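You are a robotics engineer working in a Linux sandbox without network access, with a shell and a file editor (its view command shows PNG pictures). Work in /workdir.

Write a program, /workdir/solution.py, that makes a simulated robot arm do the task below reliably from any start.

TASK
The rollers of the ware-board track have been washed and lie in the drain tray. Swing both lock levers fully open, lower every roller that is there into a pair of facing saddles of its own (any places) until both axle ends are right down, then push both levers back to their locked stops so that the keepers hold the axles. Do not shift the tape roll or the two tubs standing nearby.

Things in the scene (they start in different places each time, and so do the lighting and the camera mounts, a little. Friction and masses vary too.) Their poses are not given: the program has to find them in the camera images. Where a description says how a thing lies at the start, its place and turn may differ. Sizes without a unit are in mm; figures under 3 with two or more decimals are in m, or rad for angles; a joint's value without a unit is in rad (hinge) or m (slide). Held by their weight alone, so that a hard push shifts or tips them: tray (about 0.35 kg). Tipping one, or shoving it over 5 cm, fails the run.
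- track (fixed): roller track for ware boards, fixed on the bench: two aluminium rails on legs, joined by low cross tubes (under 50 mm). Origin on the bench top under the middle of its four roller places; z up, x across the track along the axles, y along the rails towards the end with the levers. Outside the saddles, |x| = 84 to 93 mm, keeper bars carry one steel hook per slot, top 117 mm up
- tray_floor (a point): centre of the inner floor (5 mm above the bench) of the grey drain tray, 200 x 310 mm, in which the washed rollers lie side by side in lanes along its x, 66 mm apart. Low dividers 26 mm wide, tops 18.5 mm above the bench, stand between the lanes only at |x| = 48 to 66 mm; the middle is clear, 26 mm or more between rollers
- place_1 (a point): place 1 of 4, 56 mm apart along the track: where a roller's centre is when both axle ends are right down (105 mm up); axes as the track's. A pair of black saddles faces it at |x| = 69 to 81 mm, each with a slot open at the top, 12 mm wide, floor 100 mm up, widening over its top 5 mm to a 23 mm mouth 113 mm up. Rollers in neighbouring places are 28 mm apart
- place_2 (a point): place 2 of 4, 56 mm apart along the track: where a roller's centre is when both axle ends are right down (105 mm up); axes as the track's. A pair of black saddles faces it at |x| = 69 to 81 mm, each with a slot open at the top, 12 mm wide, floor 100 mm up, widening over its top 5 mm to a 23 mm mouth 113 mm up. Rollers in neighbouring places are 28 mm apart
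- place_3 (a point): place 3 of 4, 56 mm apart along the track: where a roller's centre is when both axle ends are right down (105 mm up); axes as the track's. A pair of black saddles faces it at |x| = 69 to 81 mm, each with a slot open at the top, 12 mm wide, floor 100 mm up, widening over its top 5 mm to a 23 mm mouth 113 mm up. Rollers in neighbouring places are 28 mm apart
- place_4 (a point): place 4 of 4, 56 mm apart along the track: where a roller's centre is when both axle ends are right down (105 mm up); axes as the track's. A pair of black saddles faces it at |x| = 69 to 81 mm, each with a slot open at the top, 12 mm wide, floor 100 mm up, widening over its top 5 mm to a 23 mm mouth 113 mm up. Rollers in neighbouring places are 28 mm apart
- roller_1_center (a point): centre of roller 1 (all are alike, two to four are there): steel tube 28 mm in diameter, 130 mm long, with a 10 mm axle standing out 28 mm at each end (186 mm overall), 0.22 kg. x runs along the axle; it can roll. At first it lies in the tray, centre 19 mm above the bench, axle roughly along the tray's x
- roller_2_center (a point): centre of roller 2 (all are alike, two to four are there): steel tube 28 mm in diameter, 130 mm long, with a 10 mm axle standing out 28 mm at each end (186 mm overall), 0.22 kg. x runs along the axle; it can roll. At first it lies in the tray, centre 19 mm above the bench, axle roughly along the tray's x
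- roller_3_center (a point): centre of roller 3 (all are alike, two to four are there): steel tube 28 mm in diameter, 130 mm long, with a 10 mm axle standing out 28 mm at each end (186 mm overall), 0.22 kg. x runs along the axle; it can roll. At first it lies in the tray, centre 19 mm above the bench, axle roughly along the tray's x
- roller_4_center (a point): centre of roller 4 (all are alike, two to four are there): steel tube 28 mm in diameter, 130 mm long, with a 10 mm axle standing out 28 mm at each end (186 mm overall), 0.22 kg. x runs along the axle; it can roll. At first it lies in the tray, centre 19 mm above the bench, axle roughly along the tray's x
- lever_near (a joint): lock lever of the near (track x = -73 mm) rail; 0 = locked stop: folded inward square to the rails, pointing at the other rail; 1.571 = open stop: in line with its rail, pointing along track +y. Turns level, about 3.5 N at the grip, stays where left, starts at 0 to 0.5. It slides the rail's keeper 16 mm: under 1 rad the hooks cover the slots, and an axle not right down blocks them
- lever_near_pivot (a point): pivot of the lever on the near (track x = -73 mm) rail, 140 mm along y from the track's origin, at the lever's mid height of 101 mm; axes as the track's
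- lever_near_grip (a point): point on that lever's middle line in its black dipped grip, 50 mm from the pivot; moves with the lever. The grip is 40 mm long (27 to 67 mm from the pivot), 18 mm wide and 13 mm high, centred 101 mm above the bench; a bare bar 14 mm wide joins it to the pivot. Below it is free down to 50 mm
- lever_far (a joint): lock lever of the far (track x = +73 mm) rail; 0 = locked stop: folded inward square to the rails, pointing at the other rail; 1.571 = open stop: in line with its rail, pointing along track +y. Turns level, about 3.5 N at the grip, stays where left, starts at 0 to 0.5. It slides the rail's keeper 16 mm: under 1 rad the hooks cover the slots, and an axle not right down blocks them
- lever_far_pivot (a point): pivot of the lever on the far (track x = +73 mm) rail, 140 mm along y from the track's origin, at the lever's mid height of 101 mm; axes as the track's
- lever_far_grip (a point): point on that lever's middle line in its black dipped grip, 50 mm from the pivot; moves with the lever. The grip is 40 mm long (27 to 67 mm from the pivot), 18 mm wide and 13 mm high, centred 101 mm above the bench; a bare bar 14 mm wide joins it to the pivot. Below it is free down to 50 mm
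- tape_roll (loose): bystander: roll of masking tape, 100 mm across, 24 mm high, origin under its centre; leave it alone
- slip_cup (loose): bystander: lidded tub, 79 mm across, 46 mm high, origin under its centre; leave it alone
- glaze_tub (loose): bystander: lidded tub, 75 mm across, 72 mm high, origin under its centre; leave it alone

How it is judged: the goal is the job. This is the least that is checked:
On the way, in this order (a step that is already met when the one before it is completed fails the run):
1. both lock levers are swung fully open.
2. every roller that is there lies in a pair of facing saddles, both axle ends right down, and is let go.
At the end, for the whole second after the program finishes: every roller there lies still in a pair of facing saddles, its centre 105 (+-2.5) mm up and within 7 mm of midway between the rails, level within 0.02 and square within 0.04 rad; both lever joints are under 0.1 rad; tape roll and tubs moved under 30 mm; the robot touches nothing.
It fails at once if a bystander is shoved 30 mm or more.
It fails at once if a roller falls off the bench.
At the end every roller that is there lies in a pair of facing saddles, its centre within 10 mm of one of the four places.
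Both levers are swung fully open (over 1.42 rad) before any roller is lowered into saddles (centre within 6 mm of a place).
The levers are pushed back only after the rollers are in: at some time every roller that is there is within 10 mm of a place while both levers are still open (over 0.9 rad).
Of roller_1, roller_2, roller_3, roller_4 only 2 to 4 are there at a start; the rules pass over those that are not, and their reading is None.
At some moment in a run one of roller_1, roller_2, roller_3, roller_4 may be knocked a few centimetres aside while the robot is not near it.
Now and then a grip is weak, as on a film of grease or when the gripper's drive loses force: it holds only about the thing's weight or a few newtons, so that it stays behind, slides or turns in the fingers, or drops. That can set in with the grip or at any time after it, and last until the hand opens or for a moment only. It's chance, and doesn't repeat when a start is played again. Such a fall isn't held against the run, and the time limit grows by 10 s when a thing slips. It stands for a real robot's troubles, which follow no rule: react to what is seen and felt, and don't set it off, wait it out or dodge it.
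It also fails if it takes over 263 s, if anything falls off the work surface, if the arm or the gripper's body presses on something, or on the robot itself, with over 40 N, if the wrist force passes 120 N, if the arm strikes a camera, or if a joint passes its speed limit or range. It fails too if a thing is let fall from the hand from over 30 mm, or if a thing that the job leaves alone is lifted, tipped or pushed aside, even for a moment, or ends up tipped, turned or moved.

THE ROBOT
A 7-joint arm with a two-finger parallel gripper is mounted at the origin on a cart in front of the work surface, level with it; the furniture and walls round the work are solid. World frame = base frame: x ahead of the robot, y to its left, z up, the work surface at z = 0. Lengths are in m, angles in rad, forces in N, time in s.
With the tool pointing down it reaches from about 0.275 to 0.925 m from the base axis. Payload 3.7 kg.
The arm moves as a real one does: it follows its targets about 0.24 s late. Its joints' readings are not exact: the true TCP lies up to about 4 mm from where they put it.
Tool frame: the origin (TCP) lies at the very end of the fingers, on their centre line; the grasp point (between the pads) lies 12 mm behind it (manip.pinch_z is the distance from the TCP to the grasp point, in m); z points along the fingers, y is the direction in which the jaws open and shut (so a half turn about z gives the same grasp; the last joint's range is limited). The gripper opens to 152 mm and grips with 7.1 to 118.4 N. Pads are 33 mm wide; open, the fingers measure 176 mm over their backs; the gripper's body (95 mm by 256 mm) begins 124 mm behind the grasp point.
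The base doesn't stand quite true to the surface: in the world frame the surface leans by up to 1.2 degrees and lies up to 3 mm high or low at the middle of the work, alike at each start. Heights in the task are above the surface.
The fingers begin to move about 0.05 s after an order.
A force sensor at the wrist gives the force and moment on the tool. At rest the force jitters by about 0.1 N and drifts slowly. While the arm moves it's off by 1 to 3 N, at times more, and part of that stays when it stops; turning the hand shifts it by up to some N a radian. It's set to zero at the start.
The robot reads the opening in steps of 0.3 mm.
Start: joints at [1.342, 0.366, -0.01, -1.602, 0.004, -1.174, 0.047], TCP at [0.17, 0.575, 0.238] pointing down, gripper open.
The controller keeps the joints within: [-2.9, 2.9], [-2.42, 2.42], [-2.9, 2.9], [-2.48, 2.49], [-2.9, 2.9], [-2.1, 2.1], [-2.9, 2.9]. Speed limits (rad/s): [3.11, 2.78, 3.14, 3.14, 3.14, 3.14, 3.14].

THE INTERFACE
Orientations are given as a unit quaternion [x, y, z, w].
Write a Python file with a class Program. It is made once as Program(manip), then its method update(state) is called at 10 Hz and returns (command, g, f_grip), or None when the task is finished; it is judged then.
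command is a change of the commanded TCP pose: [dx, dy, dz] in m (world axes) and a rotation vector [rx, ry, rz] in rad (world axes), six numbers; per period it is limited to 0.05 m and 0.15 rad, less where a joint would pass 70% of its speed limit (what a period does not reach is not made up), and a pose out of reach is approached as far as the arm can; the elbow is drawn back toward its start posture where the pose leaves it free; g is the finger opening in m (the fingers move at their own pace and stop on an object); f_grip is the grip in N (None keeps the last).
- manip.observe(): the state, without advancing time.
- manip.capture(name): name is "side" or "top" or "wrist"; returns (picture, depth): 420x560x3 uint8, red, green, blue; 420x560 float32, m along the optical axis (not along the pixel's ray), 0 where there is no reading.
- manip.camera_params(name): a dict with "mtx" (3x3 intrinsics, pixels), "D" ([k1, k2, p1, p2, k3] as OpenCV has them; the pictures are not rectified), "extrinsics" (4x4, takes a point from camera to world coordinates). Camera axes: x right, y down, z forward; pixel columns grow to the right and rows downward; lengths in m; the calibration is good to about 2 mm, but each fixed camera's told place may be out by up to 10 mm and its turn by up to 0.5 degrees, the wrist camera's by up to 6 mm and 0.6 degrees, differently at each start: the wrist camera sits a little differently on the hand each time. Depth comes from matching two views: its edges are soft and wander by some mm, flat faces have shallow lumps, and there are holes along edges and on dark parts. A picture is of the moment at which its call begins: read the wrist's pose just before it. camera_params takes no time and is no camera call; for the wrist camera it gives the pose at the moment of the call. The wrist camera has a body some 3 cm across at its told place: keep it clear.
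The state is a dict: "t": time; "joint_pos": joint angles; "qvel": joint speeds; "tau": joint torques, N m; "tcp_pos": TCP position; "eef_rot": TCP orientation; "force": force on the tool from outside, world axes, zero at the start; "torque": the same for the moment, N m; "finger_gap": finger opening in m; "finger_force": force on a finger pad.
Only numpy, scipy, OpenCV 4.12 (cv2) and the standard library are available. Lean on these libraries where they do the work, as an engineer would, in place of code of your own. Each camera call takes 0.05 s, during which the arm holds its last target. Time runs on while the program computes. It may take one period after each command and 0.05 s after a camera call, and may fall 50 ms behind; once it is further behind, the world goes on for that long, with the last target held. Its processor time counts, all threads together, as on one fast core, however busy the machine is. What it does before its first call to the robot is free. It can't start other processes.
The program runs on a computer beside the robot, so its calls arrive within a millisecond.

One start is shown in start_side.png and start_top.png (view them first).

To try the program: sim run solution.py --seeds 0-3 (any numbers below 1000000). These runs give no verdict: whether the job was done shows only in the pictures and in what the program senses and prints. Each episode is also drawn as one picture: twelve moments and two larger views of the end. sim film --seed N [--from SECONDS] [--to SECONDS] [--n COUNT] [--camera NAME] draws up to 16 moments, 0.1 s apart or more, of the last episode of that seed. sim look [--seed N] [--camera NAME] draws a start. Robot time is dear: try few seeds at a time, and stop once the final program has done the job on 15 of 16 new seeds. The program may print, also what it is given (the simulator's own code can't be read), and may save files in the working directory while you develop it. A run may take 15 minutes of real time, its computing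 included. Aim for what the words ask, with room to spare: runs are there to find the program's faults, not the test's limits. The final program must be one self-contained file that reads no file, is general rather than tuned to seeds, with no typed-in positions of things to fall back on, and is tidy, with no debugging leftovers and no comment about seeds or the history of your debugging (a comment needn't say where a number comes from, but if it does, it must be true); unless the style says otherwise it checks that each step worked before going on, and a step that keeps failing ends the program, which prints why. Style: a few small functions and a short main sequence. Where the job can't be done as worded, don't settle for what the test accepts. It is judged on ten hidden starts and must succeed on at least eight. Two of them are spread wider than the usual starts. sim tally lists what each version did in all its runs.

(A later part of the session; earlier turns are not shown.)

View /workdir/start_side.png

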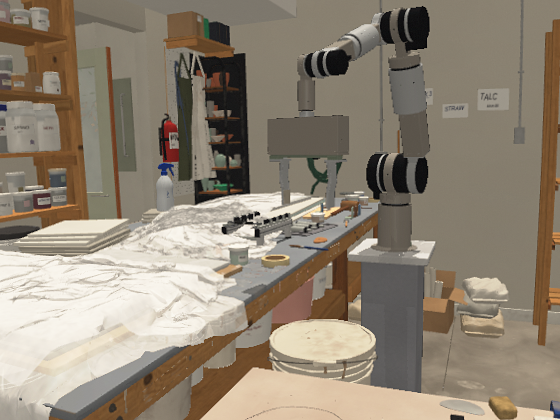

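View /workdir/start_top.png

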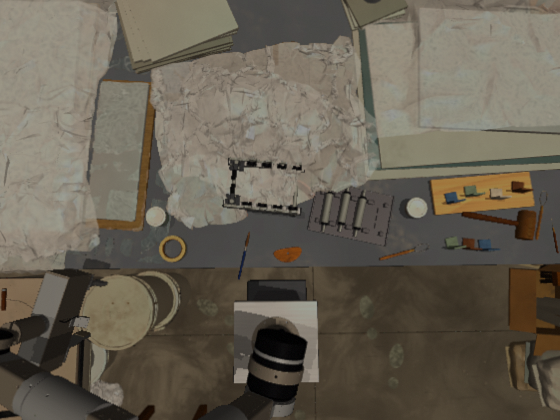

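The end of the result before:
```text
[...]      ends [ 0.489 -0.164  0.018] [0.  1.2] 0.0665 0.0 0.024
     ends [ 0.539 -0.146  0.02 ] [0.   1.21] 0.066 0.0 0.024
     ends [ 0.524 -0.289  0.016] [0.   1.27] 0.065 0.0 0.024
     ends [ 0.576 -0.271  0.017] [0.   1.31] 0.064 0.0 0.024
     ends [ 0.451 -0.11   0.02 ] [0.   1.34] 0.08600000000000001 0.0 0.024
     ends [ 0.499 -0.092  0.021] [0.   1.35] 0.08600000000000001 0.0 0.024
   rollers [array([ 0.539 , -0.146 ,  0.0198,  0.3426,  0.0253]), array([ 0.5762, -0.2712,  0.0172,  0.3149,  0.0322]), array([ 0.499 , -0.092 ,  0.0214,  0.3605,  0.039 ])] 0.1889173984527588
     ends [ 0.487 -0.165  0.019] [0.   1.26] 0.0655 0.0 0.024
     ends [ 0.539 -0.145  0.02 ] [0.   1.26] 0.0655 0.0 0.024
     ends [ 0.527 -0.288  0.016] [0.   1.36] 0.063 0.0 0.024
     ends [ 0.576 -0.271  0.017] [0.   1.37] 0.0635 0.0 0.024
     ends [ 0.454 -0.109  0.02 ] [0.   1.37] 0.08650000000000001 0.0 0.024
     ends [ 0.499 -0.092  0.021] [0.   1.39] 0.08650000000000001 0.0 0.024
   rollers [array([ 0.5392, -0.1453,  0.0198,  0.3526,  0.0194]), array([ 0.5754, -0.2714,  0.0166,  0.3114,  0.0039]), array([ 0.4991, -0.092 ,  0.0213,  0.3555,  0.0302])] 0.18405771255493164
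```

```bash
cd /workdir; sed -i 's/^CAP_EDGE = 0.059/CAP_EDGE = 0.057/; s/caps\[:, best\].max() < 0.5/caps[:, best].max() < 0.8/; s/ \* (abs(tube_gap) < 0.004)$/ * ~(abs(tube_gap) > 0.004)/' solution.py; time ./dev.sh 0
```

```text
seed 0: ran (121.25 s, 3.25 s of it while the program computed)
  peaks (forces smoothed over 0.04 s; joint_speed as a share of its limit): {'wrist_N': 29.25, 'joint_speed': 0.34}
  printed:
      pushed to 1.58 rad
      pushed to 1.60 rad
    levers: near 1.57 rad, far 1.56 rad
    30 s: 0 seated, 3 loose in view
      held [ 0.002  -0.0003 -0.0089 -0.     -0.0102 -0.0083]
      held [ 0.0005 -0.0002 -0.0088 -0.0001 -0.0107 -0.0118]
      down [-0.0001 -0.0002 -0.0011 -0.0006  0.0001 -0.0045]
    52 s: 1 seated, 2 loose in view
      held [-0.0095 -0.0002 -0.0094  0.      0.0041 -0.0107]
      held [-0.0095 -0.0001 -0.0094  0.      0.0044 -0.0089]
      down [ 0.0002 -0.0018 -0.0005 -0.0009  0.0014  0.004 ]
    75 s: 2 seated, 1 loose in view
      held [ 0.0115 -0.0002 -0.0091 -0.     -0.0072 -0.0022]
      held [ 0.0125 -0.0003 -0.0091  0.     -0.0077  0.003 ]
      down [-0.     -0.0006  0.0002 -0.0013 -0.0004  0.0051]
    97 s: 3 seated, 0 loose in view
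      pushed to -0.05 rad
      pushed to -0.05 rad
    levers: near -0.02 rad, far -0.01 rad
    done
seed 0 drawn, picture: /workdir/pics/film_23_0.png
1 run

real	1m47.653s
user	0m0.036s
sys	0m0.005s
```

View /workdir/pics/film_23_0.png

```bash
cd /workdir; cat > an.py <<'E'
import sys
from t5 import *
from v import hm
caps,log,e=pickle.load(open(f'd/run_{sys.argv[1]}.pkl','rb'))
print('mount',e)
if len(sys.argv)>2:
    a,b=map(float,sys.argv[2:4])
    for st,T,n in log:
        if a<=st['t']<=b: print(f"{st['t']:.1f}",(st['tcp_pos']*1000).round(1),((T[:3,3]-st['tcp_pos'])*1000).round(1),st['force'].round(1),st['torque'].round(2),round(st['finger_gap']*1000,1),round(st['finger_force'],1),'/'.join(n[1:5]))
else:
    I=[cv2.putText(c[3][:300,:,::-1].copy(),f"{i} {c[1]['t']:.1f} {c[5]}",(5,20),0,.6,(0,0,255),2) for i,c in enumerate(caps)]
    I=[cv2.resize(i,None,fx=.85,fy=.85,interpolation=cv2.INTER_AREA) for i in I]
    I+=[I[0]*0]*(-len(I)%4)
    cv2.imwrite('m.png',np.vstack([np.hstack(I[i:i+4]) for i in range(0,len(I),4)]))
    last=None
    for st,T,n in log:
        f=np.linalg.norm(st['force'])
        if f>9: print(f"{st['t']:.1f}",st['force'].round(1),'/'.join(n[1:5]))
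E
python3 an.py 0; python3 an.py 0 9 15;python3 an.py 0 33 49
```

View /workdir/m.png

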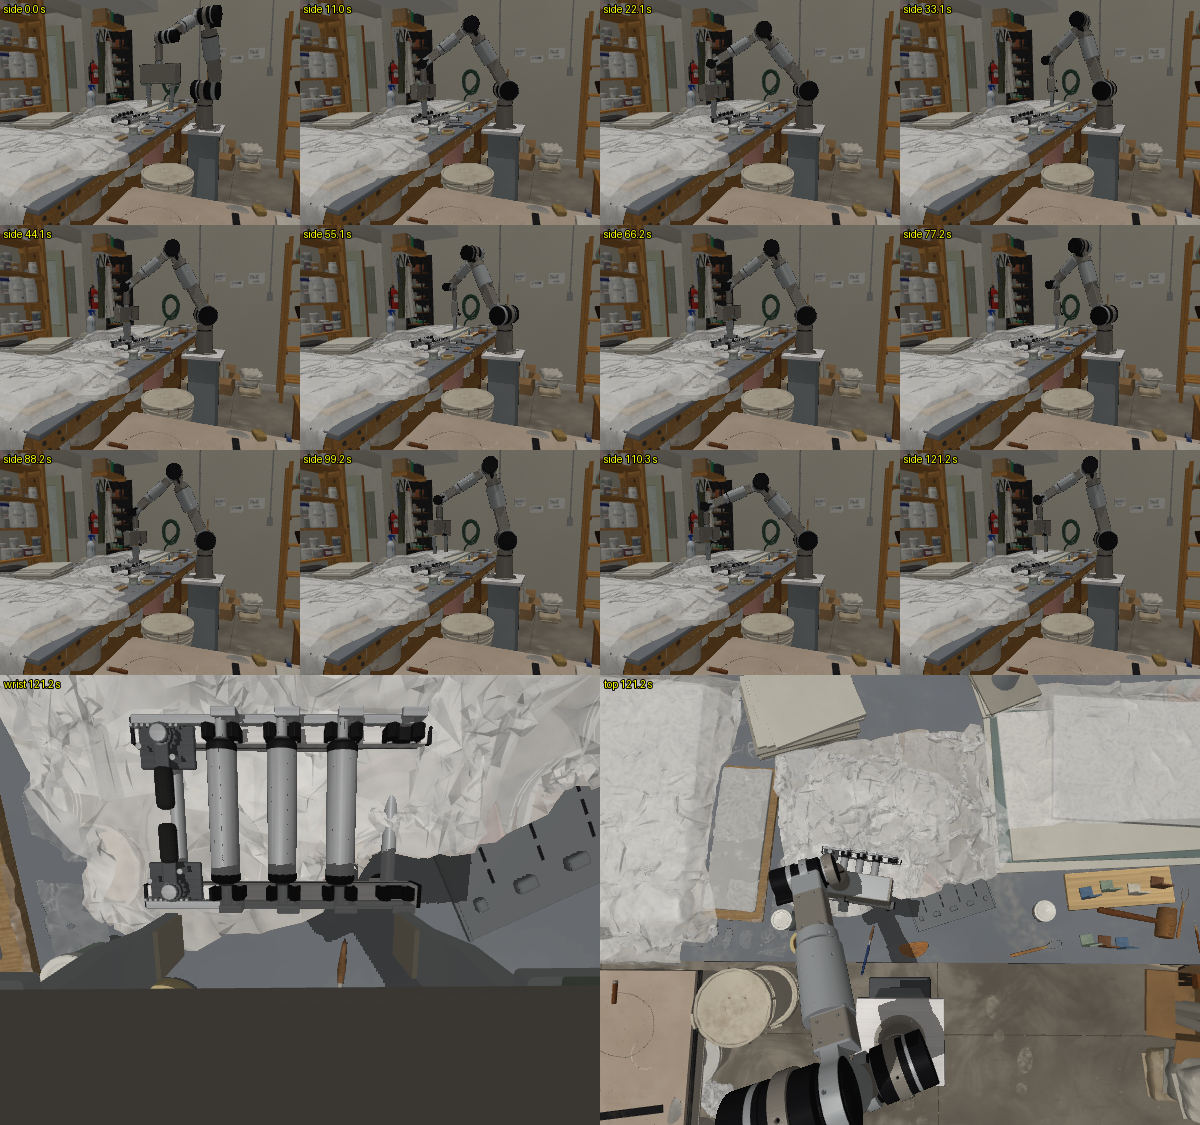

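```text
mount [-0.0039  0.0019  0.0008]
13.8 [ 6.3 -7.4 -1.7] set_levers/push_lever/follow/step
13.8 [ 8.4 -9.1 -2.6] set_levers/push_lever/follow/step
13.9 [  9.6 -10.2  -3.4] set_levers/push_lever/follow/wait
14.1 [ 8.6 -8.9 -3.3] set_levers/push_lever/follow/wait
14.2 [ 7.9 -7.8 -3.3] set_levers/push_lever/follow/wait
14.2 [ 7.4 -7.3 -3.2] set_levers/push_lever/move/follow
14.3 [ 7.2 -7.  -3.3] set_levers/push_lever/move/follow
14.4 [ 7.1 -7.  -3.3] set_levers/push_lever/move/follow
14.6 [ 7.2 -6.9 -3.4] set_levers/push_lever/move/follow
14.7 [ 7.2 -6.4 -3.3] set_levers/push_lever/move/follow
22.1 [-9.3  1.5  5.4] set_levers/push_lever/follow/step
22.1 [-12.    1.6   7. ] set_levers/push_lever/follow/step
22.2 [-13.5   0.8   8.9] set_levers/push_lever/follow/wait
22.4 [-11.    0.7   8.7] set_levers/push_lever/follow/wait
22.4 [-9.5  0.5  8.5] set_levers/push_lever/follow/wait
22.6 [-8.7  0.4  8.4] set_levers/push_lever/move/follow
22.6 [-8.5  0.1  8.7] set_levers/push_lever/move/follow
22.8 [-8.3  0.3  8.5] set_levers/push_lever/move/follow
45.4 [-2.8 -1.6 16.2] load_rollers/seat/touch/follow
45.5 [-5.1 -2.  22.2] load_rollers/seat/touch/follow
45.6 [-5.  -1.9 22.3] load_rollers/seat/touch/follow
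45.7 [-5.1 -1.9 22.3] load_rollers/seat/touch/follow
45.8 [-5.1 -2.1 22.2] load_rollers/fingers/wait/step
68.3 [-2.3  0.1 18.4] load_rollers/seat/touch/follow
68.4 [-2.3  0.1 18.4] load_rollers/seat/touch/follow
68.5 [-2.4  0.1 18.4] load_rollers/seat/touch/follow
68.6 [-2.3  0.  18.3] load_rollers/fingers/wait/step
89.9 [-2.8  0.6 20.2] load_rollers/seat/touch/follow
90.0 [-5.6  0.8 28.6] load_rollers/seat/touch/follow
90.1 [-5.7  0.9 28.6] load_rollers/seat/touch/follow
90.2 [-5.8  0.8 28.6] load_rollers/seat/touch/follow
90.3 [-5.6  0.7 28.6] load_rollers/fingers/wait/step
107.0 [0.2 6.9 7.6] set_levers/push_lever/follow/step
107.1 [-1.4 10.6  9.6] set_levers/push_lever/follow/step
107.2 [-1.4 11.2 10.3] set_levers/push_lever/follow/wait
107.3 [-1.7 11.6 10.4] set_levers/push_lever/follow/wait
107.4 [-1.7 11.6 10.4] set_levers/push_lever/follow/wait
107.5 [-1.6 11.6 10.5] set_levers/push_lever/move/follow
107.6 [-1.7 11.5 10.5] set_levers/push_lever/move/follow
107.7 [-1.6 11.6 10.5] set_levers/push_lever/move/follow
107.8 [-1.6 11.5 10.5] set_levers/push_lever/move/follow
107.9 [-1.3 11.3 10.4] set_levers/push_lever/move/follow
108.0 [-1.2 11.1 10.6] set_levers/push_lever/travel/rise
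108.1 [-1.1 11.1 10.5] set_levers/push_lever/travel/rise
108.2 [ 0.2 11.5  9.5] set_levers/push_lever/travel/rise
108.3 [  4.3  16.  -17.3] set_levers/push_lever/travel/rise
108.4 [ 3.6 13.8 -5.2] set_levers/push_lever/travel/rise
116.5 [ 2.2  8.8 -3.4] set_levers/push_lever/follow/step
116.6 [ 2.9  9.5 -4.3] set_levers/push_lever/follow/step
116.7 [ 3.1  9.9 -4.2] set_levers/push_lever/move/follow
116.8 [ 3.2 10.2 -4.4] set_levers/push_lever/move/follow
116.9 [ 3.3 10.2 -4.3] set_levers/push_lever/move/follow
117.0 [ 3.6 10.1 -4.5] set_levers/push_lever/move/follow
117.1 [ 1.5  8.9 -5.9] set_levers/push_lever/move/follow
117.2 [-0.7  6.6 -6.6] set_levers/look_at_track/rise/move
mount [-0.0039  0.0019  0.0008]
9.1 [588.  261.1 157.2] [-0.1 -0.8  0.8] [ 0.  -0.8 -0.1] [-0.1  -0.01 -0.  ] 0.6 0.0 set_levers/push_lever/fingers/wait
9.2 [588.4 260.5 157.1] [-0.6 -0.2 -0.3] [ 0.3 -0.6 -0. ] [-0.1  -0.01 -0.01] 0.6 0.0 set_levers/push_lever/move/follow
9.2 [588.7 260.2 157. ] [-0.9  0.1 -3.4] [ 0.2 -0.5  0.1] [-0.1  -0.02  0.  ] 0.6 0.0 set_levers/push_lever/move/follow
9.3 [588.9 260.1 156.9] [-1.1  0.1 -8.5] [ 0.4 -0.5 -0. ] [-0.1  -0.02 -0.01] 0.6 0.0 set_levers/push_lever/move/follow
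9.4 [589.  260.2 156.9] [ -1.2   0.1 -15. ] [ 0.3 -0.5 -0. ] [-0.09 -0.02 -0.01] 0.6 0.0 set_levers/push_lever/move/follow
9.6 [589.8 260.6 155.9] [ -2.   -0.3 -21.6] [ 0.7 -0.3  0.6] [-0.07 -0.06 -0.  ] 0.6 0.0 set_levers/push_lever/move/follow
9.7 [589.6 260.5 150.7] [ -1.7  -0.2 -24.2] [ 0.5 -1.   0.5] [-0.1  -0.01 -0.  ] 0.6 0.0 set_levers/push_lever/move/follow
9.8 [588.7 260.2 143.6] [ -0.9   0.1 -24.6] [ 0.2 -0.8  0. ] [-0.11 -0.01 -0.  ] 0.6 0.0 set_levers/push_lever/move/follow
9.8 [588.3 260.  135.9] [ -0.5   0.3 -23.5] [ 0.3 -0.4  0.3] [-0.09 -0.02 -0.01] 0.6 0.0 set_levers/push_lever/move/follow
9.9 [588.1 259.9 128.2] [ -0.3   0.4 -20.9] [ 0.2 -0.4 -0.3] [-0.1  -0.02 -0.01] 0.6 0.0 set_levers/push_lever/move/follow
10.1 [588.  259.8 120.9] [ -0.2   0.5 -16.9] [ 0.2  0.2 -0.3] [-0.08 -0.02 -0.  ] 0.6 0.0 set_levers/push_lever/move/follow
10.2 [587.9 259.8 114.4] [ -0.1   0.5 -11.5] [ 0.5 -0.  -0.5] [-0.09 -0.03 -0.01] 0.6 0.0 set_levers/push_lever/move/follow
10.2 [587.9 259.7 109.2] [-0.   0.5 -6.3] [-0.1 -0.4 -0.3] [-0.09 -0.02 -0.  ] 0.6 0.0 set_levers/push_lever/move/follow
10.3 [587.9 259.7 105.6] [-0.   0.6 -2.7] [ 0.2 -0.7 -0.5] [-0.09 -0.01 -0.01] 0.6 0.0 set_levers/push_lever/move/follow
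10.4 [587.9 259.7 103.7] [-0.1  0.5 -0.8] [ 0.3 -0.1 -0.4] [-0.08 -0.02 -0.01] 0.6 0.0 set_levers/push_lever/move/follow
10.6 [588.  259.8 103. ] [-3.6  1.3 -0. ] [ 0.3 -0.3 -0.1] [-0.09 -0.01 -0.  ] 0.6 0.0 set_levers/push_lever/follow/step
10.7 [588.1 259.8 102.6] [-2.8  4.1  0.4] [ 0.6 -0.4  0.4] [-0.09 -0.04  0.  ] 0.6 0.0 set_levers/push_lever/follow/step
10.8 [587.2 259.7 101.8] [-1.2  7.2  1.3] [ 0.1 -0.6  0.1] [-0.09 -0.02 -0.  ] 0.6 0.0 set_levers/push_lever/follow/step
10.8 [586.3 259.6 101.3] [ 0.2 10.4  1.9] [-0.1 -0.6 -0.2] [-0.1   0.01  0.  ] 0.6 0.0 set_levers/push_lever/follow/step
10.9 [586.3 260.1 101.2] [ 0.6 13.1  2.1] [ 0.4 -0.4 -0.1] [-0.09 -0.02 -0.01] 0.6 0.0 set_levers/push_lever/follow/step
11.1 [586.1 260.9 101.2] [ 0.9 15.5  2.2] [ 0.8 -0.9 -0.1] [-0.15 -0.04 -0.01] 0.6 0.0 set_levers/push_lever/follow/step
11.2 [585.2 263.6 100.7] [ 1.7 16.1  2.7] [-0.3 -0.9 -0.7] [-0.14  0.02 -0.  ] 0.6 0.0 set_levers/push_lever/follow/step
11.2 [586.1 267.9 100.9] [ 0.5 15.2  2.6] [-1.1 -5.2 -0.6] [-1.41  0.48  0.11] 0.6 1.8 set_levers/push_lever/follow/step
11.3 [586.  271.5 101.1] [-0.  15.1  2.6] [-1.9 -5.3 -0.9] [-1.45  0.47  0.11] 0.6 1.8 set_levers/push_lever/follow/step
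11.4 [586.3 275.4 101.3] [-1.1 14.5  2.4] [-1.  -5.5 -1.1] [-1.44  0.37  0.09] 0.6 1.8 set_levers/push_lever/follow/step
11.6 [586.2 279.2 101.6] [-2.1 14.2  2.2] [-0.7 -5.3 -1.2] [-1.44  0.24  0.09] 0.6 1.7 set_levers/push_lever/follow/step
11.7 [586.  283.3 102. ] [-3.3 13.5  1.9] [-0.1 -5.2 -0.9] [-1.41  0.13  0.08] 0.6 1.7 set_levers/push_lever/follow/step
11.8 [585.5 287.4 102.5] [-4.4 12.7  1.5] [ 0.2 -5.5 -1.1] [-1.38  0.06  0.07] 0.6 1.6 set_levers/push_lever/follow/step
11.8 [584.6 291.3 102.8] [-5.4 12.1  1.3] [ 0.3 -5.2 -0.8] [-1.35 -0.01  0.07] 0.6 1.6 set_levers/push_lever/follow/step
11.9 [583.4 295.  103. ] [-6.3 11.6  1.1] [ 1.2 -5.1 -0.9] [-1.32 -0.1   0.06] 0.6 1.5 set_levers/push_lever/follow/step
12.1 [581.9 298.5 103.2] [-7.2 11.2  1.1] [ 0.7 -4.7 -0.6] [-1.29 -0.14  0.05] 0.6 1.5 set_levers/push_lever/follow/step
12.2 [580.2 301.9 103.1] [-8.2 10.7  1.2] [ 1.5 -4.7 -0.2] [-1.26 -0.21  0.04] 0.6 1.5 set_levers/push_lever/follow/step
12.2 [578.5 305.4 103.1] [-9.3 10.   1.3] [ 1.1 -4.1 -0. ] [-1.2  -0.25  0.04] 0.6 1.4 set_levers/push_lever/follow/step
12.3 [576.7 308.8 103.1] [-8.4  7.3  1.3] [ 1.5 -4.  -0. ] [-1.15 -0.31  0.03] 0.6 1.4 set_levers/push_lever/follow/step
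12.4 [574.9 312.2 103.1] [-7.5  4.6  1.3] [ 1.2 -3.9  0. ] [-1.08 -0.35  0.03] 0.6 1.3 set_levers/push_lever/follow/step
12.6 [572.9 314.8 102.8] [-6.4  2.8  1.7] [ 2.8 -2.3  2.9] [-0.67 -0.6  -0.01] 0.6 1.4 set_levers/push_lever/follow/step
12.7 [570.1 316.  101.6] [-4.5  2.3  2.9] [ 3.3 -0.6  2.2] [-0.14 -0.79 -0.05] 0.6 1.5 set_levers/push_lever/follow/step
12.8 [568.3 316.8 101.7] [-3.7  2.2  2.8] [ 3.3 -0.1  0.3] [-0.01 -0.91 -0.07] 0.6 1.5 set_levers/push_lever/follow/step
12.8 [566.8 317.4 102.2] [-3.2  2.4  2.3] [ 3.4 -0.1 -3. ] [-0.06 -0.94 -0.07] 0.6 1.5 set_levers/push_lever/follow/step
12.9 [565.5 317.8 102.8] [-3.   2.6  1.8] [ 3.1 -1.2 -3. ] [-0.27 -0.85 -0.05] 0.6 1.4 set_levers/push_lever/follow/step
13.1 [564.4 318.3 103.1] [-3.   2.8  1.4] [ 3.  -1.8 -2.9] [-0.47 -0.76 -0.04] 0.6 1.3 set_levers/push_lever/follow/step
13.2 [563.8 318.6 103.4] [-3.4  3.1  1.1] [ 3.2 -2.  -2.8] [-0.53 -0.76 -0.03] 0.6 1.3 set_levers/push_lever/follow/step
13.2 [562.8 319.2 103.6] [-3.2  3.1  1. ] [ 2.5 -2.6 -2.3] [-0.73 -0.64 -0.02] 0.6 1.3 set_levers/push_lever/follow/step
13.3 [561.8 319.8 103.7] [-2.9  3.   0.9] [ 2.2 -3.3 -1.2] [-0.84 -0.58  0.  ] 0.6 1.2 set_levers/push_lever/follow/step
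13.4 [560.9 320.5 103.8] [-2.7  2.9  0.8] [ 1.9 -2.9 -0.7] [-0.86 -0.56  0.01] 0.6 1.2 set_levers/push_lever/follow/step
13.6 [560.2 321.2 103.9] [-2.7  2.7  0.7] [ 2.1 -3.  -0.6] [-0.87 -0.57  0.01] 0.6 1.2 set_levers/push_lever/follow/step
13.7 [559.7 321.7 103.9] [-2.9  2.7  0.7] [ 4.9 -6.6 -1.1] [-1.77 -1.29  0.05] 0.6 2.7 set_levers/push_lever/follow/step
13.8 [559.7 321.7 104. ] [-3.6  3.2  0.7] [ 6.3 -7.4 -1.7] [-2.   -1.68  0.05] 0.6 3.4 set_levers/push_lever/follow/step
13.8 [559.6 321.8 104. ] [0. 0. 0.] [ 8.4 -9.1 -2.6] [-2.49 -2.27  0.06] 0.6 4.6 set_levers/push_lever/follow/step
13.9 [559.6 321.8 104. ] [ 0. -0. -0.] [  9.6 -10.2  -3.4] [-2.83 -2.69  0.06] 0.6 5.4 set_levers/push_lever/follow/wait
14.1 [559.6 321.8 104. ] [ 0. -0. -0.] [ 8.6 -8.9 -3.3] [-2.46 -2.4   0.05] 0.6 4.8 set_levers/push_lever/follow/wait
14.2 [559.6 321.7 104. ] [-0.  0. -0.] [ 7.9 -7.8 -3.3] [-2.19 -2.18  0.04] 0.6 4.3 set_levers/push_lever/follow/wait
14.2 [559.6 321.7 104. ] [ 2.4 -0.   0.2] [ 7.4 -7.3 -3.2] [-2.01 -2.05  0.03] 0.6 4.1 set_levers/push_lever/move/follow
14.3 [559.7 321.7 104. ] [ 4.9 -0.1  0.5] [ 7.2 -7.  -3.3] [-1.92 -1.98  0.03] 0.6 3.9 set_levers/push_lever/move/follow
14.4 [559.7 321.7 104. ] [ 4.9 -0.1  0.5] [ 7.1 -7.  -3.3] [-1.91 -1.98  0.03] 0.6 3.9 set_levers/push_lever/move/follow
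14.6 [559.7 321.7 104. ] [ 4.9 -0.1  0.5] [ 7.2 -6.9 -3.4] [-1.87 -1.97  0.03] 0.6 3.9 set_levers/push_lever/move/follow
14.7 [559.7 321.8 104. ] [ 4.9 -0.1  0.5] [ 7.2 -6.4 -3.3] [-1.74 -1.99  0.01] 0.6 3.9 set_levers/push_lever/move/follow
14.8 [559.8 322.1 104.2] [ 4.8 -0.4  7. ] [ 3.9 -5.3 -2.2] [-1.34 -1.02  0.01] 0.6 2.0 set_levers/push_lever/travel/rise
14.8 [560.  323.4 104.5] [ 4.6 -1.8 22.8] [ 3.5 -4.9 -1.8] [-1.28 -0.92  0.01] 0.6 1.9 set_levers/push_lever/travel/rise
14.9 [560.1 324.2 105.4] [ 4.5 -2.5 37.9] [ 4.3 -1.9 -5. ] [-0.61 -1.23 -0.05] 0.6 2.2 set_levers/push_lever/travel/rise
mount [-0.0039  0.0019  0.0008]
33.0 [495.9 -93.3 137.8] [  1.9  -0.4 -11.1] [ 0.3 -0.   0.2] [-0.03 -0.   -0.01] 41.1 0.0 load_rollers/pick/move/follow
33.1 [497.2 -93.  137.2] [  0.6  -0.6 -23.8] [ 0.   0.2 -0. ] [-0.02  0.07  0.  ] 41.1 0.0 load_rollers/pick/move/follow
33.2 [500.  -93.3 134.8] [ -2.2  -0.3 -37.6] [ 0.1 -0.   0.6] [-0.02  0.09 -0.  ] 41.1 0.0 load_rollers/pick/move/follow
33.3 [504.4 -94.1 129.1] [ -6.5   0.5 -49.1] [ 1.8 -0.3  1.6] [-0.04 -0.12  0.  ] 41.1 0.0 load_rollers/pick/move/follow
33.4 [503.1 -94.5 116.9] [ -5.2   0.8 -53.1] [ 0.2 -0.2  1.2] [-0.03  0.02 -0.  ] 41.1 0.0 load_rollers/pick/move/follow
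33.5 [501.3 -94.9 101.7] [ -3.4   1.3 -51.1] [-0.3 -0.4  0.4] [-0.01  0.06  0.  ] 41.1 0.0 load_rollers/pick/move/follow
33.6 [501.2 -94.7  86. ] [ -3.3   1.1 -44. ] [ 0.8 -0.1 -0.2] [-0.03  0.02 -0.  ] 41.1 0.0 load_rollers/pick/move/follow
33.7 [500.9 -94.6  70.8] [ -3.    0.9 -31.8] [ 0.1 -0.1 -0.5] [-0.03  0.02 -0.  ] 41.1 0.0 load_rollers/pick/move/follow
33.8 [500.5 -93.7  57.6] [ -2.6   0.1 -18.6] [ 1.2 -0.5 -0.6] [-0.04 -0.01 -0.01] 41.1 0.0 load_rollers/pick/move/follow
33.9 [499.4 -92.2  47.9] [-1.6 -1.5 -8.9] [ 0.5 -0.3 -0.9] [-0.02  0.02 -0.  ] 41.1 0.0 load_rollers/pick/move/follow
34.0 [498.8 -91.5  42.7] [-0.9 -2.1 -3.8] [ 0.1 -0.3 -0.2] [-0.03  0.03 -0.01] 41.1 0.0 load_rollers/pick/move/follow
34.1 [498.8 -91.1  40.6] [-0.9 -2.5 -1.7] [ 0.2 -0.3 -0.1] [-0.03  0.02 -0.  ] 41.1 0.0 load_rollers/pick/settle/wait
34.2 [498.9 -90.9  39.8] [-1.1 -2.8 -0.8] [ 0.3 -0.2 -0. ] [-0.03  0.02 -0.  ] 41.1 0.0 load_rollers/pick/settle/wait
34.3 [498.9 -90.6  39.3] [-1.  -3.  -0.3] [ 0.4 -0.1 -0.2] [-0.04  0.01 -0.  ] 41.1 0.0 load_rollers/pick/settle/wait
34.4 [498.8 -90.4  38.9] [-1.  -3.2  0.1] [ 0.4 -0.3  0. ] [-0.05  0.01 -0.  ] 41.1 0.0 load_rollers/pick/settle/step
34.5 [498.7 -90.2  38.6] [-0.9 -3.4  0.4] [ 0.2 -0.3  0.2] [-0.05  0.01 -0.  ] 41.1 0.0 load_rollers/pick/settle/wait
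34.6 [498.5 -90.6  38.3] [-0.6 -3.   0.7] [0.6 0.7 0.1] [ 0.05 -0.03 -0.  ] 41.1 0.0 load_rollers/pick/settle/wait
34.7 [497.7 -92.7  38.2] [ 0.1 -0.9  0.7] [ 0.4 -0.3  0.2] [-0.04  0.02  0.  ] 41.1 0.0 load_rollers/pick/settle/wait
34.8 [497.1 -94.6  38.2] [0.8 0.9 0.3] [ 0.3 -0.2  0.2] [-0.06  0.02 -0.  ] 41.1 0.0 load_rollers/pick/move/follow
34.9 [496.8 -95.4  38.2] [ 1.1  1.7 -0.9] [ 0.4 -0.1 -0.2] [-0.04  0.01 -0.  ] 41.1 0.0 load_rollers/pick/move/follow
35.0 [496.5 -95.8  38.1] [ 1.3  2.1 -2.7] [ 0.4 -0.1 -0.2] [-0.04  0.   -0.01] 41.1 0.0 load_rollers/pick/move/follow
35.1 [496.2 -96.   37.7] [ 1.7  2.4 -4.8] [ 0.6 -0.2 -0.1] [-0.04 -0.   -0.01] 41.1 0.0 load_rollers/pick/move/follow
35.2 [496.5 -96.2  36.8] [ 1.3  2.6 -6.9] [ 0.4 -0.2  0.1] [-0.04  0.01 -0.  ] 41.1 0.0 load_rollers/pick/move/follow
35.3 [497.4 -96.5  35.4] [ 0.4  2.8 -8.7] [ 0.2 -0.2  0.2] [-0.04  0.02 -0.  ] 41.1 0.0 load_rollers/pick/move/follow
35.4 [498.  -96.6  33.3] [ -0.2   2.9 -10. ] [ 0.5 -0.6 -0.1] [-0.04 -0.01 -0.  ] 41.1 0.0 load_rollers/pick/move/follow
35.5 [497.2 -96.4  30.3] [  0.7   2.8 -10.2] [ 0.1 -0.5  0.3] [-0.04  0.03  0.  ] 41.1 0.0 load_rollers/pick/move/follow
35.6 [496.9 -96.4  27.1] [  1.    2.7 -10.1] [ 0.4 -0.  -0.2] [-0.04  0.01 -0.01] 41.1 0.0 load_rollers/pick/move/follow
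35.7 [496.8 -96.4  23.9] [ 1.1  2.7 -9.4] [ 0.1 -0.   0.1] [-0.03  0.02 -0.  ] 41.1 0.0 load_rollers/pick/move/follow
35.8 [496.7 -96.4  20.7] [ 1.1  2.8 -8.1] [ 0.   0.1 -0. ] [-0.04  0.02 -0.  ] 41.1 0.0 load_rollers/pick/move/follow
35.9 [496.7 -96.4  17.8] [ 1.2  2.8 -6.4] [ 0.1 -0.2  0.2] [-0.03  0.02  0.  ] 41.1 0.0 load_rollers/pick/move/follow
36.0 [496.7 -96.4  15.2] [ 1.2  2.8 -4.3] [ 0.3 -0.2  0.4] [-0.04  0.01 -0.01] 41.1 0.0 load_rollers/pick/move/follow
36.1 [496.6 -96.4  13.3] [ 1.2  2.7 -2.3] [ 0.2 -0.2  0.1] [-0.03  0.01  0.  ] 41.1 0.0 load_rollers/pick/move/follow
36.2 [496.7 -96.3  11.9] [ 1.2  2.7 -0.9] [ 0.4 -0.1 -0.3] [-0.03  0.   -0.  ] 41.1 0.0 load_rollers/pick/move/follow
36.3 [496.7 -96.3  11.2] [ 1.1  2.6 -0.2] [ 0.3 -0.1 -0.2] [-0.04  0.01 -0.  ] 41.1 0.0 load_rollers/pick/move/follow
36.4 [496.8 -96.2  10.9] [1.  2.6 0.1] [ 0.2 -0.1 -0.2] [-0.04  0.02 -0.  ] 41.1 0.0 load_rollers/pick/fingers/wait
36.5 [496.9 -96.1  10.7] [1.  2.5 0.3] [ 0.4 -0.2 -0.3] [-0.05  0.02 -0.  ] 36.0 0.0 load_rollers/pick/fingers/wait
36.6 [496.9 -96.1  10.6] [1.  2.4 0.4] [ 0.1 -0.3  2.7] [-0.11  0.01 -0.  ] 27.3 60.0 load_rollers/pick/fingers/wait
36.7 [496.9 -96.1  10.6] [1.  2.4 1.9] [ 0.1 -0.1  3.7] [-0.08  0.01 -0.05] 27.3 60.0 load_rollers/pick/move/follow
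36.8 [496.9 -96.1  10.6] [1.  2.4 6.5] [-0.  -0.   5.5] [-0.03  0.03 -0.06] 27.3 60.0 load_rollers/pick/move/follow
36.9 [496.9 -96.1  10.6] [ 1.   2.4 14. ] [0.1 0.1 5.4] [-0.03  0.02 -0.06] 27.3 60.0 load_rollers/pick/move/follow
37.0 [496.8 -96.1  10.6] [ 1.1  2.5 23.9] [1.5 0.9 3.4] [ 0.24 -0.28  0.01] 27.3 60.0 load_rollers/pick/move/follow
37.1 [493.3 -96.5  11.3] [ 4.6  2.8 35.3] [ 0.2 -0.5 -3.4] [-0.04  0.01 -0.  ] 27.3 60.0 load_rollers/pick/move/follow
37.2 [489.1 -96.3  16.8] [ 8.8  2.7 43.3] [-1.  -0.3 -3.6] [-0.04  0.17 -0.  ] 27.3 60.0 load_rollers/pick/move/follow
37.3 [491.4 -95.8  28. ] [ 6.4  2.1 46.7] [ 0.7 -0.1 -2.4] [-0.06 -0.01 -0.  ] 27.3 60.0 load_rollers/pick/move/follow
37.4 [494.6 -94.9  41.4] [ 3.2  1.3 48.2] [ 0.7  0.3 -2.6] [ 0.03 -0.03 -0.  ] 27.3 60.0 load_rollers/pick/move/follow
37.5 [496.1 -95.1  55.4] [ 1.7  1.5 48.7] [ 0.4 -0.6 -2.7] [-0.05 -0.   -0.  ] 27.3 60.0 load_rollers/pick/move/follow
37.6 [496.7 -95.   69.6] [ 1.2  1.3 48.1] [-0.1 -0.3 -2.5] [-0.04  0.02  0.  ] 27.3 60.0 load_rollers/pick/move/follow
37.7 [496.8 -94.8  83.8] [ 1.1  1.2 45.9] [ 0.6 -0.3 -1.8] [-0.04  0.03 -0.01] 27.3 60.0 load_rollers/pick/move/follow
37.8 [496.8 -94.8  98. ] [ 1.   1.1 41.7] [ 0.1 -0.  -1.9] [-0.04  0.02 -0.  ] 27.3 60.0 load_rollers/pick/move/follow
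37.9 [496.9 -94.8 111.5] [ 1.   1.1 35.6] [-0.  -0.1 -1.6] [-0.02  0.02 -0.  ] 27.3 60.0 load_rollers/pick/move/follow
38.0 [497.  -95.1 123.8] [ 0.9  1.4 27.9] [-0.3  0.2 -1.6] [-0.03  0.04 -0.  ] 27.3 60.0 load_rollers/pick/move/follow
38.1 [497.1 -95.4 134.1] [ 0.7  1.8 19.2] [-0.1 -0.3 -1.7] [-0.04  0.02  0.  ] 27.3 60.0 load_rollers/pick/move/follow
38.2 [497.2 -95.6 142.1] [ 0.7  1.9 11.2] [ 0.5 -0.5 -1.2] [-0.04  0.01 -0.01] 27.3 60.0 load_rollers/pick/move/follow
38.3 [497.1 -95.7 147.3] [0.8 2.1 6. ] [ 0.6 -0.  -1.5] [-0.03  0.01 -0.  ] 27.3 60.0 load_rollers/pick/move/follow
38.4 [496.9 -95.9 150.2] [1.  2.2 3.1] [ 0.4 -0.6 -1.7] [-0.03  0.01 -0.  ] 27.3 60.0 load_rollers/pick/move/follow
38.5 [496.7 -96.  151.4] [2.1 5.2 1.9] [ 0.3  0.  -2. ] [-0.03  0.02 -0.  ] 27.3 60.0 load_rollers/seat/move/follow
38.7 [496.6 -96.1 152.2] [ 4.8 13.9  1.3] [ 0.4  0.  -2.3] [-0.02  0.02 -0.  ] 27.3 60.0 load_rollers/seat/move/follow
38.8 [496.7 -95.8 152.5] [ 8.9 27.7  1.1] [ 0.4 -0.8 -2.3] [-0.1   0.04 -0.  ] 27.3 60.0 load_rollers/seat/move/follow
38.9 [497.7 -92.9 152.9] [13.7 43.5  0.9] [-0.3 -1.4 -2.1] [-0.14  0.06 -0.  ] 27.3 60.0 load_rollers/seat/move/follow
39.0 [500.1 -86.1 153.7] [18.3 59.6  0.3] [ 0.3 -0.5 -2.4] [-0.14  0.07  0.  ] 27.3 60.0 load_rollers/seat/move/follow
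39.1 [504.1 -75.1 155.3] [22.3 74.7 -1. ] [-0.4 -1.1 -2.3] [-0.2   0.09 -0.01] 27.3 60.0 load_rollers/seat/move/follow
39.2 [510.1 -58.9 157.7] [25.  86.8 -3.1] [-1.2 -0.7 -2.1] [-0.15  0.1   0.  ] 27.3 60.0 load_rollers/seat/move/follow
39.3 [517.4 -38.2 159.6] [26.7 95.6 -4.7] [-0.1 -1.1 -2. ] [-0.13  0.07 -0.  ] 27.3 60.0 load_rollers/seat/move/follow
39.4 [525.3 -14.3 160.2] [ 27.8 101.1  -4.9] [ 0.1 -0.8 -1.9] [-0.12  0.07 -0.01] 27.3 60.0 load_rollers/seat/move/follow
39.5 [533.9  12.1 160.5] [ 27.9 103.   -5. ] [-0.8 -0.6 -2. ] [-0.09  0.07 -0.  ] 27.3 60.0 load_rollers/seat/move/follow
39.6 [542.9  40.  161. ] [ 26.9 101.2  -5.1] [ 0.  -0.5 -2.1] [-0.08  0.05 -0.  ] 27.3 60.0 load_rollers/seat/move/follow
39.7 [551.9  68.4 161.4] [24.8 95.8 -5.3] [ 0.9  0.3 -1.7] [-0.04  0.04 -0.01] 27.3 60.0 load_rollers/seat/move/follow
39.8 [560.6  96.2 161.9] [21.9 86.8 -5.6] [ 0.1 -0.7 -2.3] [-0.01  0.02 -0.01] 27.3 60.0 load_rollers/seat/move/follow
39.9 [568.7 122.3 162.2] [18.1 74.6 -5.7] [ 0.9 -0.4 -2. ] [ 0.01  0.02 -0.  ] 27.3 60.0 load_rollers/seat/move/follow
40.0 [575.7 145.8 162.5] [13.7 59.7 -5.9] [ 0.3  1.  -2.4] [ 0.03  0.01 -0.01] 27.3 60.0 load_rollers/seat/move/follow
40.1 [581.6 165.7 162.6] [ 8.7 42.7 -6. ] [ 0.1  0.3 -2.4] [ 0.04  0.01 -0.01] 27.3 60.0 load_rollers/seat/move/follow
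40.2 [586.  181.2 162.7] [ 4.3 27.2 -6.1] [ 0.8  0.8 -2.1] [ 0.06  0.   -0.  ] 27.3 60.0 load_rollers/seat/move/follow
40.3 [588.8 191.9 162.6] [ 1.5 16.5 -6.1] [ 0.7  0.9 -1.4] [ 0.02  0.   -0.  ] 27.3 60.0 load_rollers/seat/move/follow
40.4 [589.9 198.4 161.3] [ 0.4 10.  -4.8] [ 0.4  0.4 -1.8] [ 0.01  0.   -0.  ] 27.3 60.0 load_rollers/seat/move/follow
40.5 [589.9 201.7 159.3] [ 0.4  6.7 -2.7] [ 0.7 -0.1 -2.1] [-0.04  0.02 -0.01] 27.3 60.0 load_rollers/seat/settle/wait
40.6 [589.7 203.4 157.8] [ 0.6  5.  -1.2] [ 0.6 -0.1 -2.4] [-0.06  0.01 -0.  ] 27.3 60.0 load_rollers/seat/settle/wait
40.7 [589.5 204.7 157. ] [ 0.8  3.7 -0.4] [ 0.6 -0.6 -2. ] [-0.08  0.01 -0.01] 27.3 60.0 load_rollers/seat/settle/wait
40.8 [589.3 205.8 156.6] [ 1.   2.6 -0. ] [ 0.3 -0.4 -2.3] [-0.08  0.02 -0.  ] 27.3 60.0 load_rollers/seat/settle/step
40.9 [589.  206.8 156.4] [1.3 1.6 0.2] [ 0.  -0.2 -1.9] [-0.09  0.03 -0.  ] 27.3 60.0 load_rollers/seat/settle/wait
41.0 [588.7 208.  156.1] [1.5 0.4 0.5] [-1.2 -1.  -2.7] [-0.16  0.21  0.  ] 27.3 60.0 load_rollers/seat/settle/wait
41.1 [589.4 209.8 156.2] [ 0.9 -1.3  0.4] [ 0.5 -0.2 -2. ] [-0.08 -0.01 -0.  ] 27.3 60.0 load_rollers/seat/settle/wait
41.2 [589.5 210.9 156.1] [ 1.2 -2.6 -5.5] [ 0.6 -0.4 -2.3] [-0.08 -0.   -0.01] 27.3 60.0 load_rollers/seat/move/follow
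41.3 [589.2 212.1 156. ] [  2.2  -3.7 -17.4] [ 0.2  0.3 -2.2] [-0.01  0.05 -0.  ] 27.3 60.0 load_rollers/seat/move/follow
41.4 [589.3 211.6 155.3] [  2.5  -3.2 -22.6] [ 0.5 -0.3 -1.9] [-0.1   0.02 -0.01] 27.3 60.0 load_rollers/seat/move/follow
41.5 [592.  211.4 151.8] [ -0.2  -3.1 -19.1] [ 0.7 -0.4 -0.7] [-0.08 -0.03 -0.01] 27.3 60.0 load_rollers/seat/move/follow
41.6 [593.9 211.2 144.4] [ -2.1  -2.9 -11.7] [ 0.7 -0.3 -2.4] [-0.09 -0.05 -0.  ] 27.3 60.0 load_rollers/seat/move/follow
41.7 [592.3 210.  137.4] [-0.6 -1.7 -4.8] [ 0.2 -0.6 -3. ] [-0.13  0.04 -0.01] 27.3 60.0 load_rollers/seat/move/follow
41.8 [591.8 209.4 134.3] [-0.1 -1.1 -1.6] [-0.  -0.5 -2.7] [-0.09  0.04 -0.  ] 27.3 60.0 load_rollers/seat/settle/wait
41.9 [592.1 208.9 133.3] [-0.3 -0.6 -0.7] [ 0.5 -0.5 -2. ] [-0.1   0.01 -0.01] 27.3 60.0 load_rollers/seat/settle/wait
42.0 [592.1 208.8 132.9] [-0.3 -0.5 -0.3] [ 0.4 -0.5 -2.2] [-0.1   0.02 -0.01] 27.3 60.0 load_rollers/seat/settle/wait
42.1 [592.  208.8 132.6] [-0.2 -0.4  0.1] [ 0.5 -0.6 -2.3] [-0.1   0.02 -0.  ] 27.3 60.0 load_rollers/seat/settle/step
42.2 [591.9 208.7 132.4] [-0.1 -0.4  0.3] [ 0.5 -0.4 -2.1] [-0.1   0.01 -0.01] 27.3 60.0 load_rollers/seat/settle/wait
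42.3 [591.8 208.6 132.1] [-0.  -0.2  0.5] [ 0.3 -0.7 -2.2] [-0.1   0.02  0.  ] 27.3 60.0 load_rollers/seat/settle/wait
42.4 [591.6 208.4 131.9] [ 0.2 -0.   0.8] [ 0.4 -0.5 -2.1] [-0.1   0.02 -0.01] 27.3 60.0 load_rollers/seat/settle/wait
42.5 [591.5 208.3 131.7] [ 0.3  0.1 -0.2] [ 0.3 -0.5 -2.1] [-0.1   0.01 -0.01] 27.3 60.0 load_rollers/seat/touch/follow
42.6 [591.5 208.2 131.6] [ 0.3  0.1 -1.3] [ 0.4 -0.5 -2. ] [-0.1   0.02 -0.01] 27.3 60.0 load_rollers/seat/touch/follow
42.7 [591.5 208.2 131.3] [ 0.3  0.1 -2.2] [ 0.4 -0.4 -2.1] [-0.09  0.01 -0.01] 27.3 60.0 load_rollers/seat/touch/follow
42.8 [591.6 208.2 131. ] [ 0.2  0.1 -3. ] [ 0.6 -0.3 -1.9] [-0.08  0.01 -0.01] 27.3 60.0 load_rollers/seat/touch/follow
42.9 [591.8 208.3 130.6] [ 0.   0.1 -3.8] [ 0.3 -0.3 -2. ] [-0.09  0.01 -0.  ] 27.3 60.0 load_rollers/seat/touch/follow
43.0 [591.9 208.3 130.1] [-0.1 -0.  -4.5] [ 0.3 -0.3 -1.9] [-0.09  0.03 -0.01] 27.3 60.0 load_rollers/seat/touch/follow
43.1 [592.  208.3 129. ] [-0.2 -0.  -4.6] [ 0.4 -0.4 -1.9] [-0.09  0.01 -0.01] 27.3 60.0 load_rollers/seat/touch/follow
43.2 [591.7 208.3 127.2] [ 0.1  0.1 -3.9] [ 0.3 -0.3 -1.9] [-0.09  0.02 -0.  ] 27.3 60.0 load_rollers/seat/touch/follow
43.3 [591.6 208.2 125.6] [ 0.2  0.1 -3.6] [ 0.4 -0.2 -1.9] [-0.08  0.02 -0.  ] 27.3 60.0 load_rollers/seat/touch/follow
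43.4 [591.6 208.2 124.4] [ 0.2  0.1 -3.5] [ 0.2 -0.2 -2.1] [-0.08  0.02 -0.  ] 27.3 60.0 load_rollers/seat/touch/follow
43.5 [591.6 208.2 123.2] [ 0.2  0.1 -3.5] [ 0.2 -0.3 -2.1] [-0.09  0.02 -0.  ] 27.3 60.0 load_rollers/seat/touch/follow
43.6 [591.6 208.2 122.1] [ 0.1  0.1 -3.5] [ 0.3 -0.5 -2.1] [-0.09  0.03 -0.  ] 27.3 60.0 load_rollers/seat/touch/follow
43.7 [591.6 208.2 120.9] [ 0.2  0.1 -3.5] [-0. -0. -2.] [-0.09  0.02 -0.  ] 27.3 60.0 load_rollers/seat/touch/follow
43.8 [591.6 208.2 119.7] [ 0.2  0.1 -3.5] [ 0.3 -0.3 -2. ] [-0.09  0.02 -0.  ] 27.3 60.0 load_rollers/seat/touch/follow
43.9 [591.6 208.2 118.6] [ 0.2  0.1 -3.5] [ 0.5 -0.5 -2.2] [-0.09  0.02 -0.01] 27.3 60.0 load_rollers/seat/touch/follow
44.0 [591.6 208.2 117.4] [ 0.2  0.1 -3.5] [ 0.4 -0.8 -1.9] [-0.1   0.02 -0.  ] 27.3 60.0 load_rollers/seat/touch/follow
44.1 [591.6 208.2 116.2] [ 0.2  0.1 -3.5] [ 0.4 -0.4 -2.2] [-0.1   0.02 -0.  ] 27.3 60.0 load_rollers/seat/touch/follow
44.2 [591.6 208.2 115. ] [ 0.2  0.1 -3.5] [ 0.4 -0.4 -2.1] [-0.1   0.02 -0.01] 27.3 60.0 load_rollers/seat/touch/follow
44.3 [591.6 208.2 113.9] [ 0.2  0.1 -3.5] [-0.1 -0.4 -2.3] [-0.09  0.02  0.  ] 27.3 60.0 load_rollers/seat/touch/follow
44.4 [591.6 208.2 112.7] [ 0.2  0.1 -3.5] [ 0.2 -0.1 -2.2] [-0.1   0.03 -0.01] 27.3 60.0 load_rollers/seat/touch/follow
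44.5 [591.6 208.2 111.5] [ 0.2  0.1 -3.5] [ 0.4 -0.2 -2.1] [-0.09  0.02 -0.  ] 27.3 60.0 load_rollers/seat/touch/follow
44.6 [591.6 208.2 110.3] [ 0.2  0.1 -3.5] [ 0.4 -0.7 -2.1] [-0.09  0.02 -0.01] 27.3 60.0 load_rollers/seat/touch/follow
44.7 [591.6 208.2 109.2] [ 0.2  0.1 -3.5] [ 0.1 -0.4 -2.4] [-0.09  0.02 -0.  ] 27.3 60.0 load_rollers/seat/touch/follow
44.8 [591.6 208.2 108. ] [ 0.1  0.1 -3.5] [ 0.2 -0.4 -2.2] [-0.1   0.02 -0.  ] 27.3 60.0 load_rollers/seat/touch/follow
44.9 [591.6 208.2 106.8] [ 0.2  0.1 -3.5] [ 0.5 -0.2 -2.3] [-0.1   0.01 -0.  ] 27.3 60.0 load_rollers/seat/touch/follow
45.0 [591.6 208.  105.7] [ 0.2  0.3 -3.5] [ 0.3 -1.  -1.6] [-0.26  0.05  0.05] 27.3 60.0 load_rollers/seat/touch/follow
45.1 [591.6 207.9 104.5] [ 0.2  0.4 -3.5] [ 0.1 -1.5 -1.9] [-0.31  0.06  0.05] 27.3 60.0 load_rollers/seat/touch/follow
45.2 [591.6 208.  103.3] [ 0.2  0.3 -3.5] [ 0.  -1.5 -1.9] [-0.34  0.07  0.06] 27.3 60.0 load_rollers/seat/touch/follow
45.3 [591.6 208.  102.1] [ 0.2  0.3 -3.5] [ 0.2 -1.3 -2.1] [-0.37  0.08  0.08] 27.3 60.0 load_rollers/seat/touch/follow
45.4 [591.6 208.  101.5] [0. 0. 0.] [-2.8 -1.6 16.2] [-0.24  0.8   0.09] 27.3 60.0 load_rollers/seat/touch/follow
45.5 [591.6 208.  101.4] [-0.  -0.   0.1] [-5.1 -2.  22.2] [-0.35  1.47  0.11] 27.3 60.0 load_rollers/seat/touch/follow
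45.6 [591.6 208.  101.4] [-0.  -0.   0.1] [-5.  -1.9 22.3] [-0.35  1.47  0.11] 27.3 60.0 load_rollers/seat/touch/follow
45.7 [591.6 208.  101.4] [-0.  -0.   0.1] [-5.1 -1.9 22.3] [-0.34  1.48  0.11] 27.3 60.0 load_rollers/seat/touch/follow
45.8 [591.6 208.  101.4] [-0.  -0.   0.1] [-5.1 -2.1 22.2] [-0.35  1.47  0.11] 27.3 60.0 load_rollers/fingers/wait/step
46.0 [591.7 208.2 101.2] [-0.1 -0.2  0.3] [-0.3 -1.1 -0.6] [-0.15  0.09  0.  ] 32.1 0.0 load_rollers/fingers/wait/step
46.1 [591.6 208.8 101. ] [ 0.  -0.7  0.5] [ 0.  -0.3 -0.3] [-0.06  0.03 -0.  ] 39.9 0.0 load_rollers/fingers/wait/step
46.2 [591.5 208.7 101. ] [ 0.1 -0.6  0.5] [ 0.2 -0.5  0.2] [-0.09  0.01 -0.  ] 40.8 0.0 load_rollers/fingers/wait/step
46.3 [591.6 208.4 101. ] [ 0.  -0.4  0.5] [ 0.1 -0.1  0.2] [-0.04  0.03 -0.  ] 41.1 0.0 load_rollers/fingers/wait/step
46.4 [591.8 207.8 101. ] [-0.2  0.2  7.6] [ 0.2 -0.7 -0. ] [-0.11  0.01 -0.  ] 41.1 0.0 load_rollers/survey_track/look_at_track/rise
46.5 [591.9 207.5 101. ] [-0.2  0.5 24.8] [ 0.2 -0.4 -0.2] [-0.09  0.02  0.  ] 41.1 0.0 load_rollers/survey_track/look_at_track/rise
46.6 [591.8 207.4 101. ] [-0.2  0.6 41.9] [ 1.7 -0.3 -0.1] [-0.04 -0.16 -0.01] 41.1 0.0 load_rollers/survey_track/look_at_track/rise
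46.7 [586.3 205.4 102.4] [ 5.3  2.6 47.6] [-1.2 -1.2 -3.4] [-0.2   0.13  0.  ] 41.1 0.0 load_rollers/survey_track/look_at_track/rise
46.8 [586.1 205.8 114.6] [ 5.5  2.2 35.4] [-0.2 -0.  -1.1] [-0.08  0.02 -0.01] 41.1 0.0 load_rollers/survey_track/look_at_track/rise
46.9 [589.6 207.5 131. ] [ 2.   0.5 19. ] [0.8 0.7 1.1] [-0.06 -0.03  0.  ] 41.1 0.0 load_rollers/survey_track/look_at_track/rise
47.0 [591.3 208.2 142. ] [ 0.3 -0.2  8. ] [0.7 0.2 1.1] [-0.07 -0.01 -0.  ] 41.1 0.0 load_rollers/survey_track/look_at_track/rise
47.1 [591.3 208.3 146.5] [-4.5 -3.   6.2] [-0.   0.1  0.9] [-0.04  0.02 -0.  ] 41.1 0.0 load_rollers/survey_track/look_at_track/travel
47.2 [591.1 207.7 147.8] [-17.5  -9.9  12.5] [ 0.5 -0.1  0.2] [-0.06 -0.02 -0.  ] 45.9 0.0 load_rollers/survey_track/look_at_track/travel
47.3 [590.7 207.3 149.5] [-36.3 -20.1  21.8] [ 0.3 -0.3 -1. ] [-0.08  0.02 -0.  ] 65.4 0.0 load_rollers/survey_track/look_at_track/travel
47.4 [589.2 206.6 155. ] [-56.1 -31.4  28.5] [3.1 1.1 0.2] [ 0.03 -0.26 -0.01] 87.6 0.0 load_rollers/survey_track/look_at_track/travel
47.5 [576.7 201.3 161.1] [-62.7 -36.9  33.3] [ 1.1  1.4 -0.7] [ 0.1  -0.08  0.  ] 110.4 0.0 load_rollers/survey_track/look_at_track/travel
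47.6 [560.2 190.7 170.6] [-59.5 -33.8  31.4] [ 0.4 -0.9 -0. ] [-0.06 -0.01 -0.  ] 132.9 0.0 load_rollers/survey_track/look_at_track/travel
47.7 [542.8 179.6 182.1] [-46.9 -25.4  22.6] [0.  0.1 0.2] [-0.07  0.04 -0.  ] 149.1 0.0 load_rollers/survey_track/look_at_track/travel
47.8 [526.2 169.8 192.8] [-30.3 -15.5  12. ] [ 0.1 -0.5  0.4] [-0.13  0.1  -0.  ] 151.8 0.0 load_rollers/survey_track/look_at_track/travel
47.9 [513.3 162.4 200.5] [-17.4  -8.1   4.2] [0.1 0.3 0.2] [-0.13  0.11  0.  ] 152.1 0.0 load_rollers/survey_track/look_at_track/travel
48.0 [505.  157.6 203.7] [-9.  -3.3  1. ] [-0.  -0.7  0.4] [-0.14  0.08  0.  ] 152.1 0.0 load_rollers/survey_track/look_at_track/travel
48.1 [500.5 154.9 204. ] [-4.6 -0.7  0.7] [-0.2 -0.6 -0.2] [-0.12  0.05 -0.  ] 152.1 0.0 load_rollers/survey_track/look_at_track/travel
48.2 [498.3 153.6 203.6] [-2.4  0.6  1.2] [ 0.2 -0.7 -0.2] [-0.11  0.01 -0.  ] 152.1 0.0 load_rollers/survey_track/look_at_track/travel
48.3 [497.3 152.9 203.4] [-1.3  1.3  1.3] [ 0.1 -0.4 -0.1] [-0.09 -0.01 -0.  ] 152.1 0.0 load_rollers/survey_track/look_at_track/travel
48.4 [496.9 152.5 203.6] [-0.9  1.8  1.1] [ 0.3 -0.4  0. ] [-0.1  -0.01 -0.01] 152.1 0.0 load_rollers/survey_track/look_at_track/travel
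48.5 [496.7 152.2 203.9] [-0.7  2.1  0.8] [ 0.7 -0.7  0.1] [-0.12 -0.04 -0.01] 152.1 0.0 load_rollers/survey_track/look_at_track/travel
48.6 [496.2 153.  204.3] [-0.2  1.2  0.4] [ 0.3 -0.4  0.1] [-0.1  -0.02  0.  ] 152.1 0.0 load_rollers/survey_track/look_at_track/travel
48.7 [495.6 154.3 204.9] [ 0.4 -0.1 -0.2] [ 0.5 -0.2 -0. ] [-0.08 -0.01 -0.  ] 152.1 0.0 load_rollers/survey_track/look_at_track/travel
48.8 [495.2 155.4 205.3] [ 0.1 -3.8 -0.6] [ 0.4 -0.1 -0.2] [-0.09 -0.01 -0.  ] 152.1 0.0 load_rollers/search/look_at_spot/travel
```

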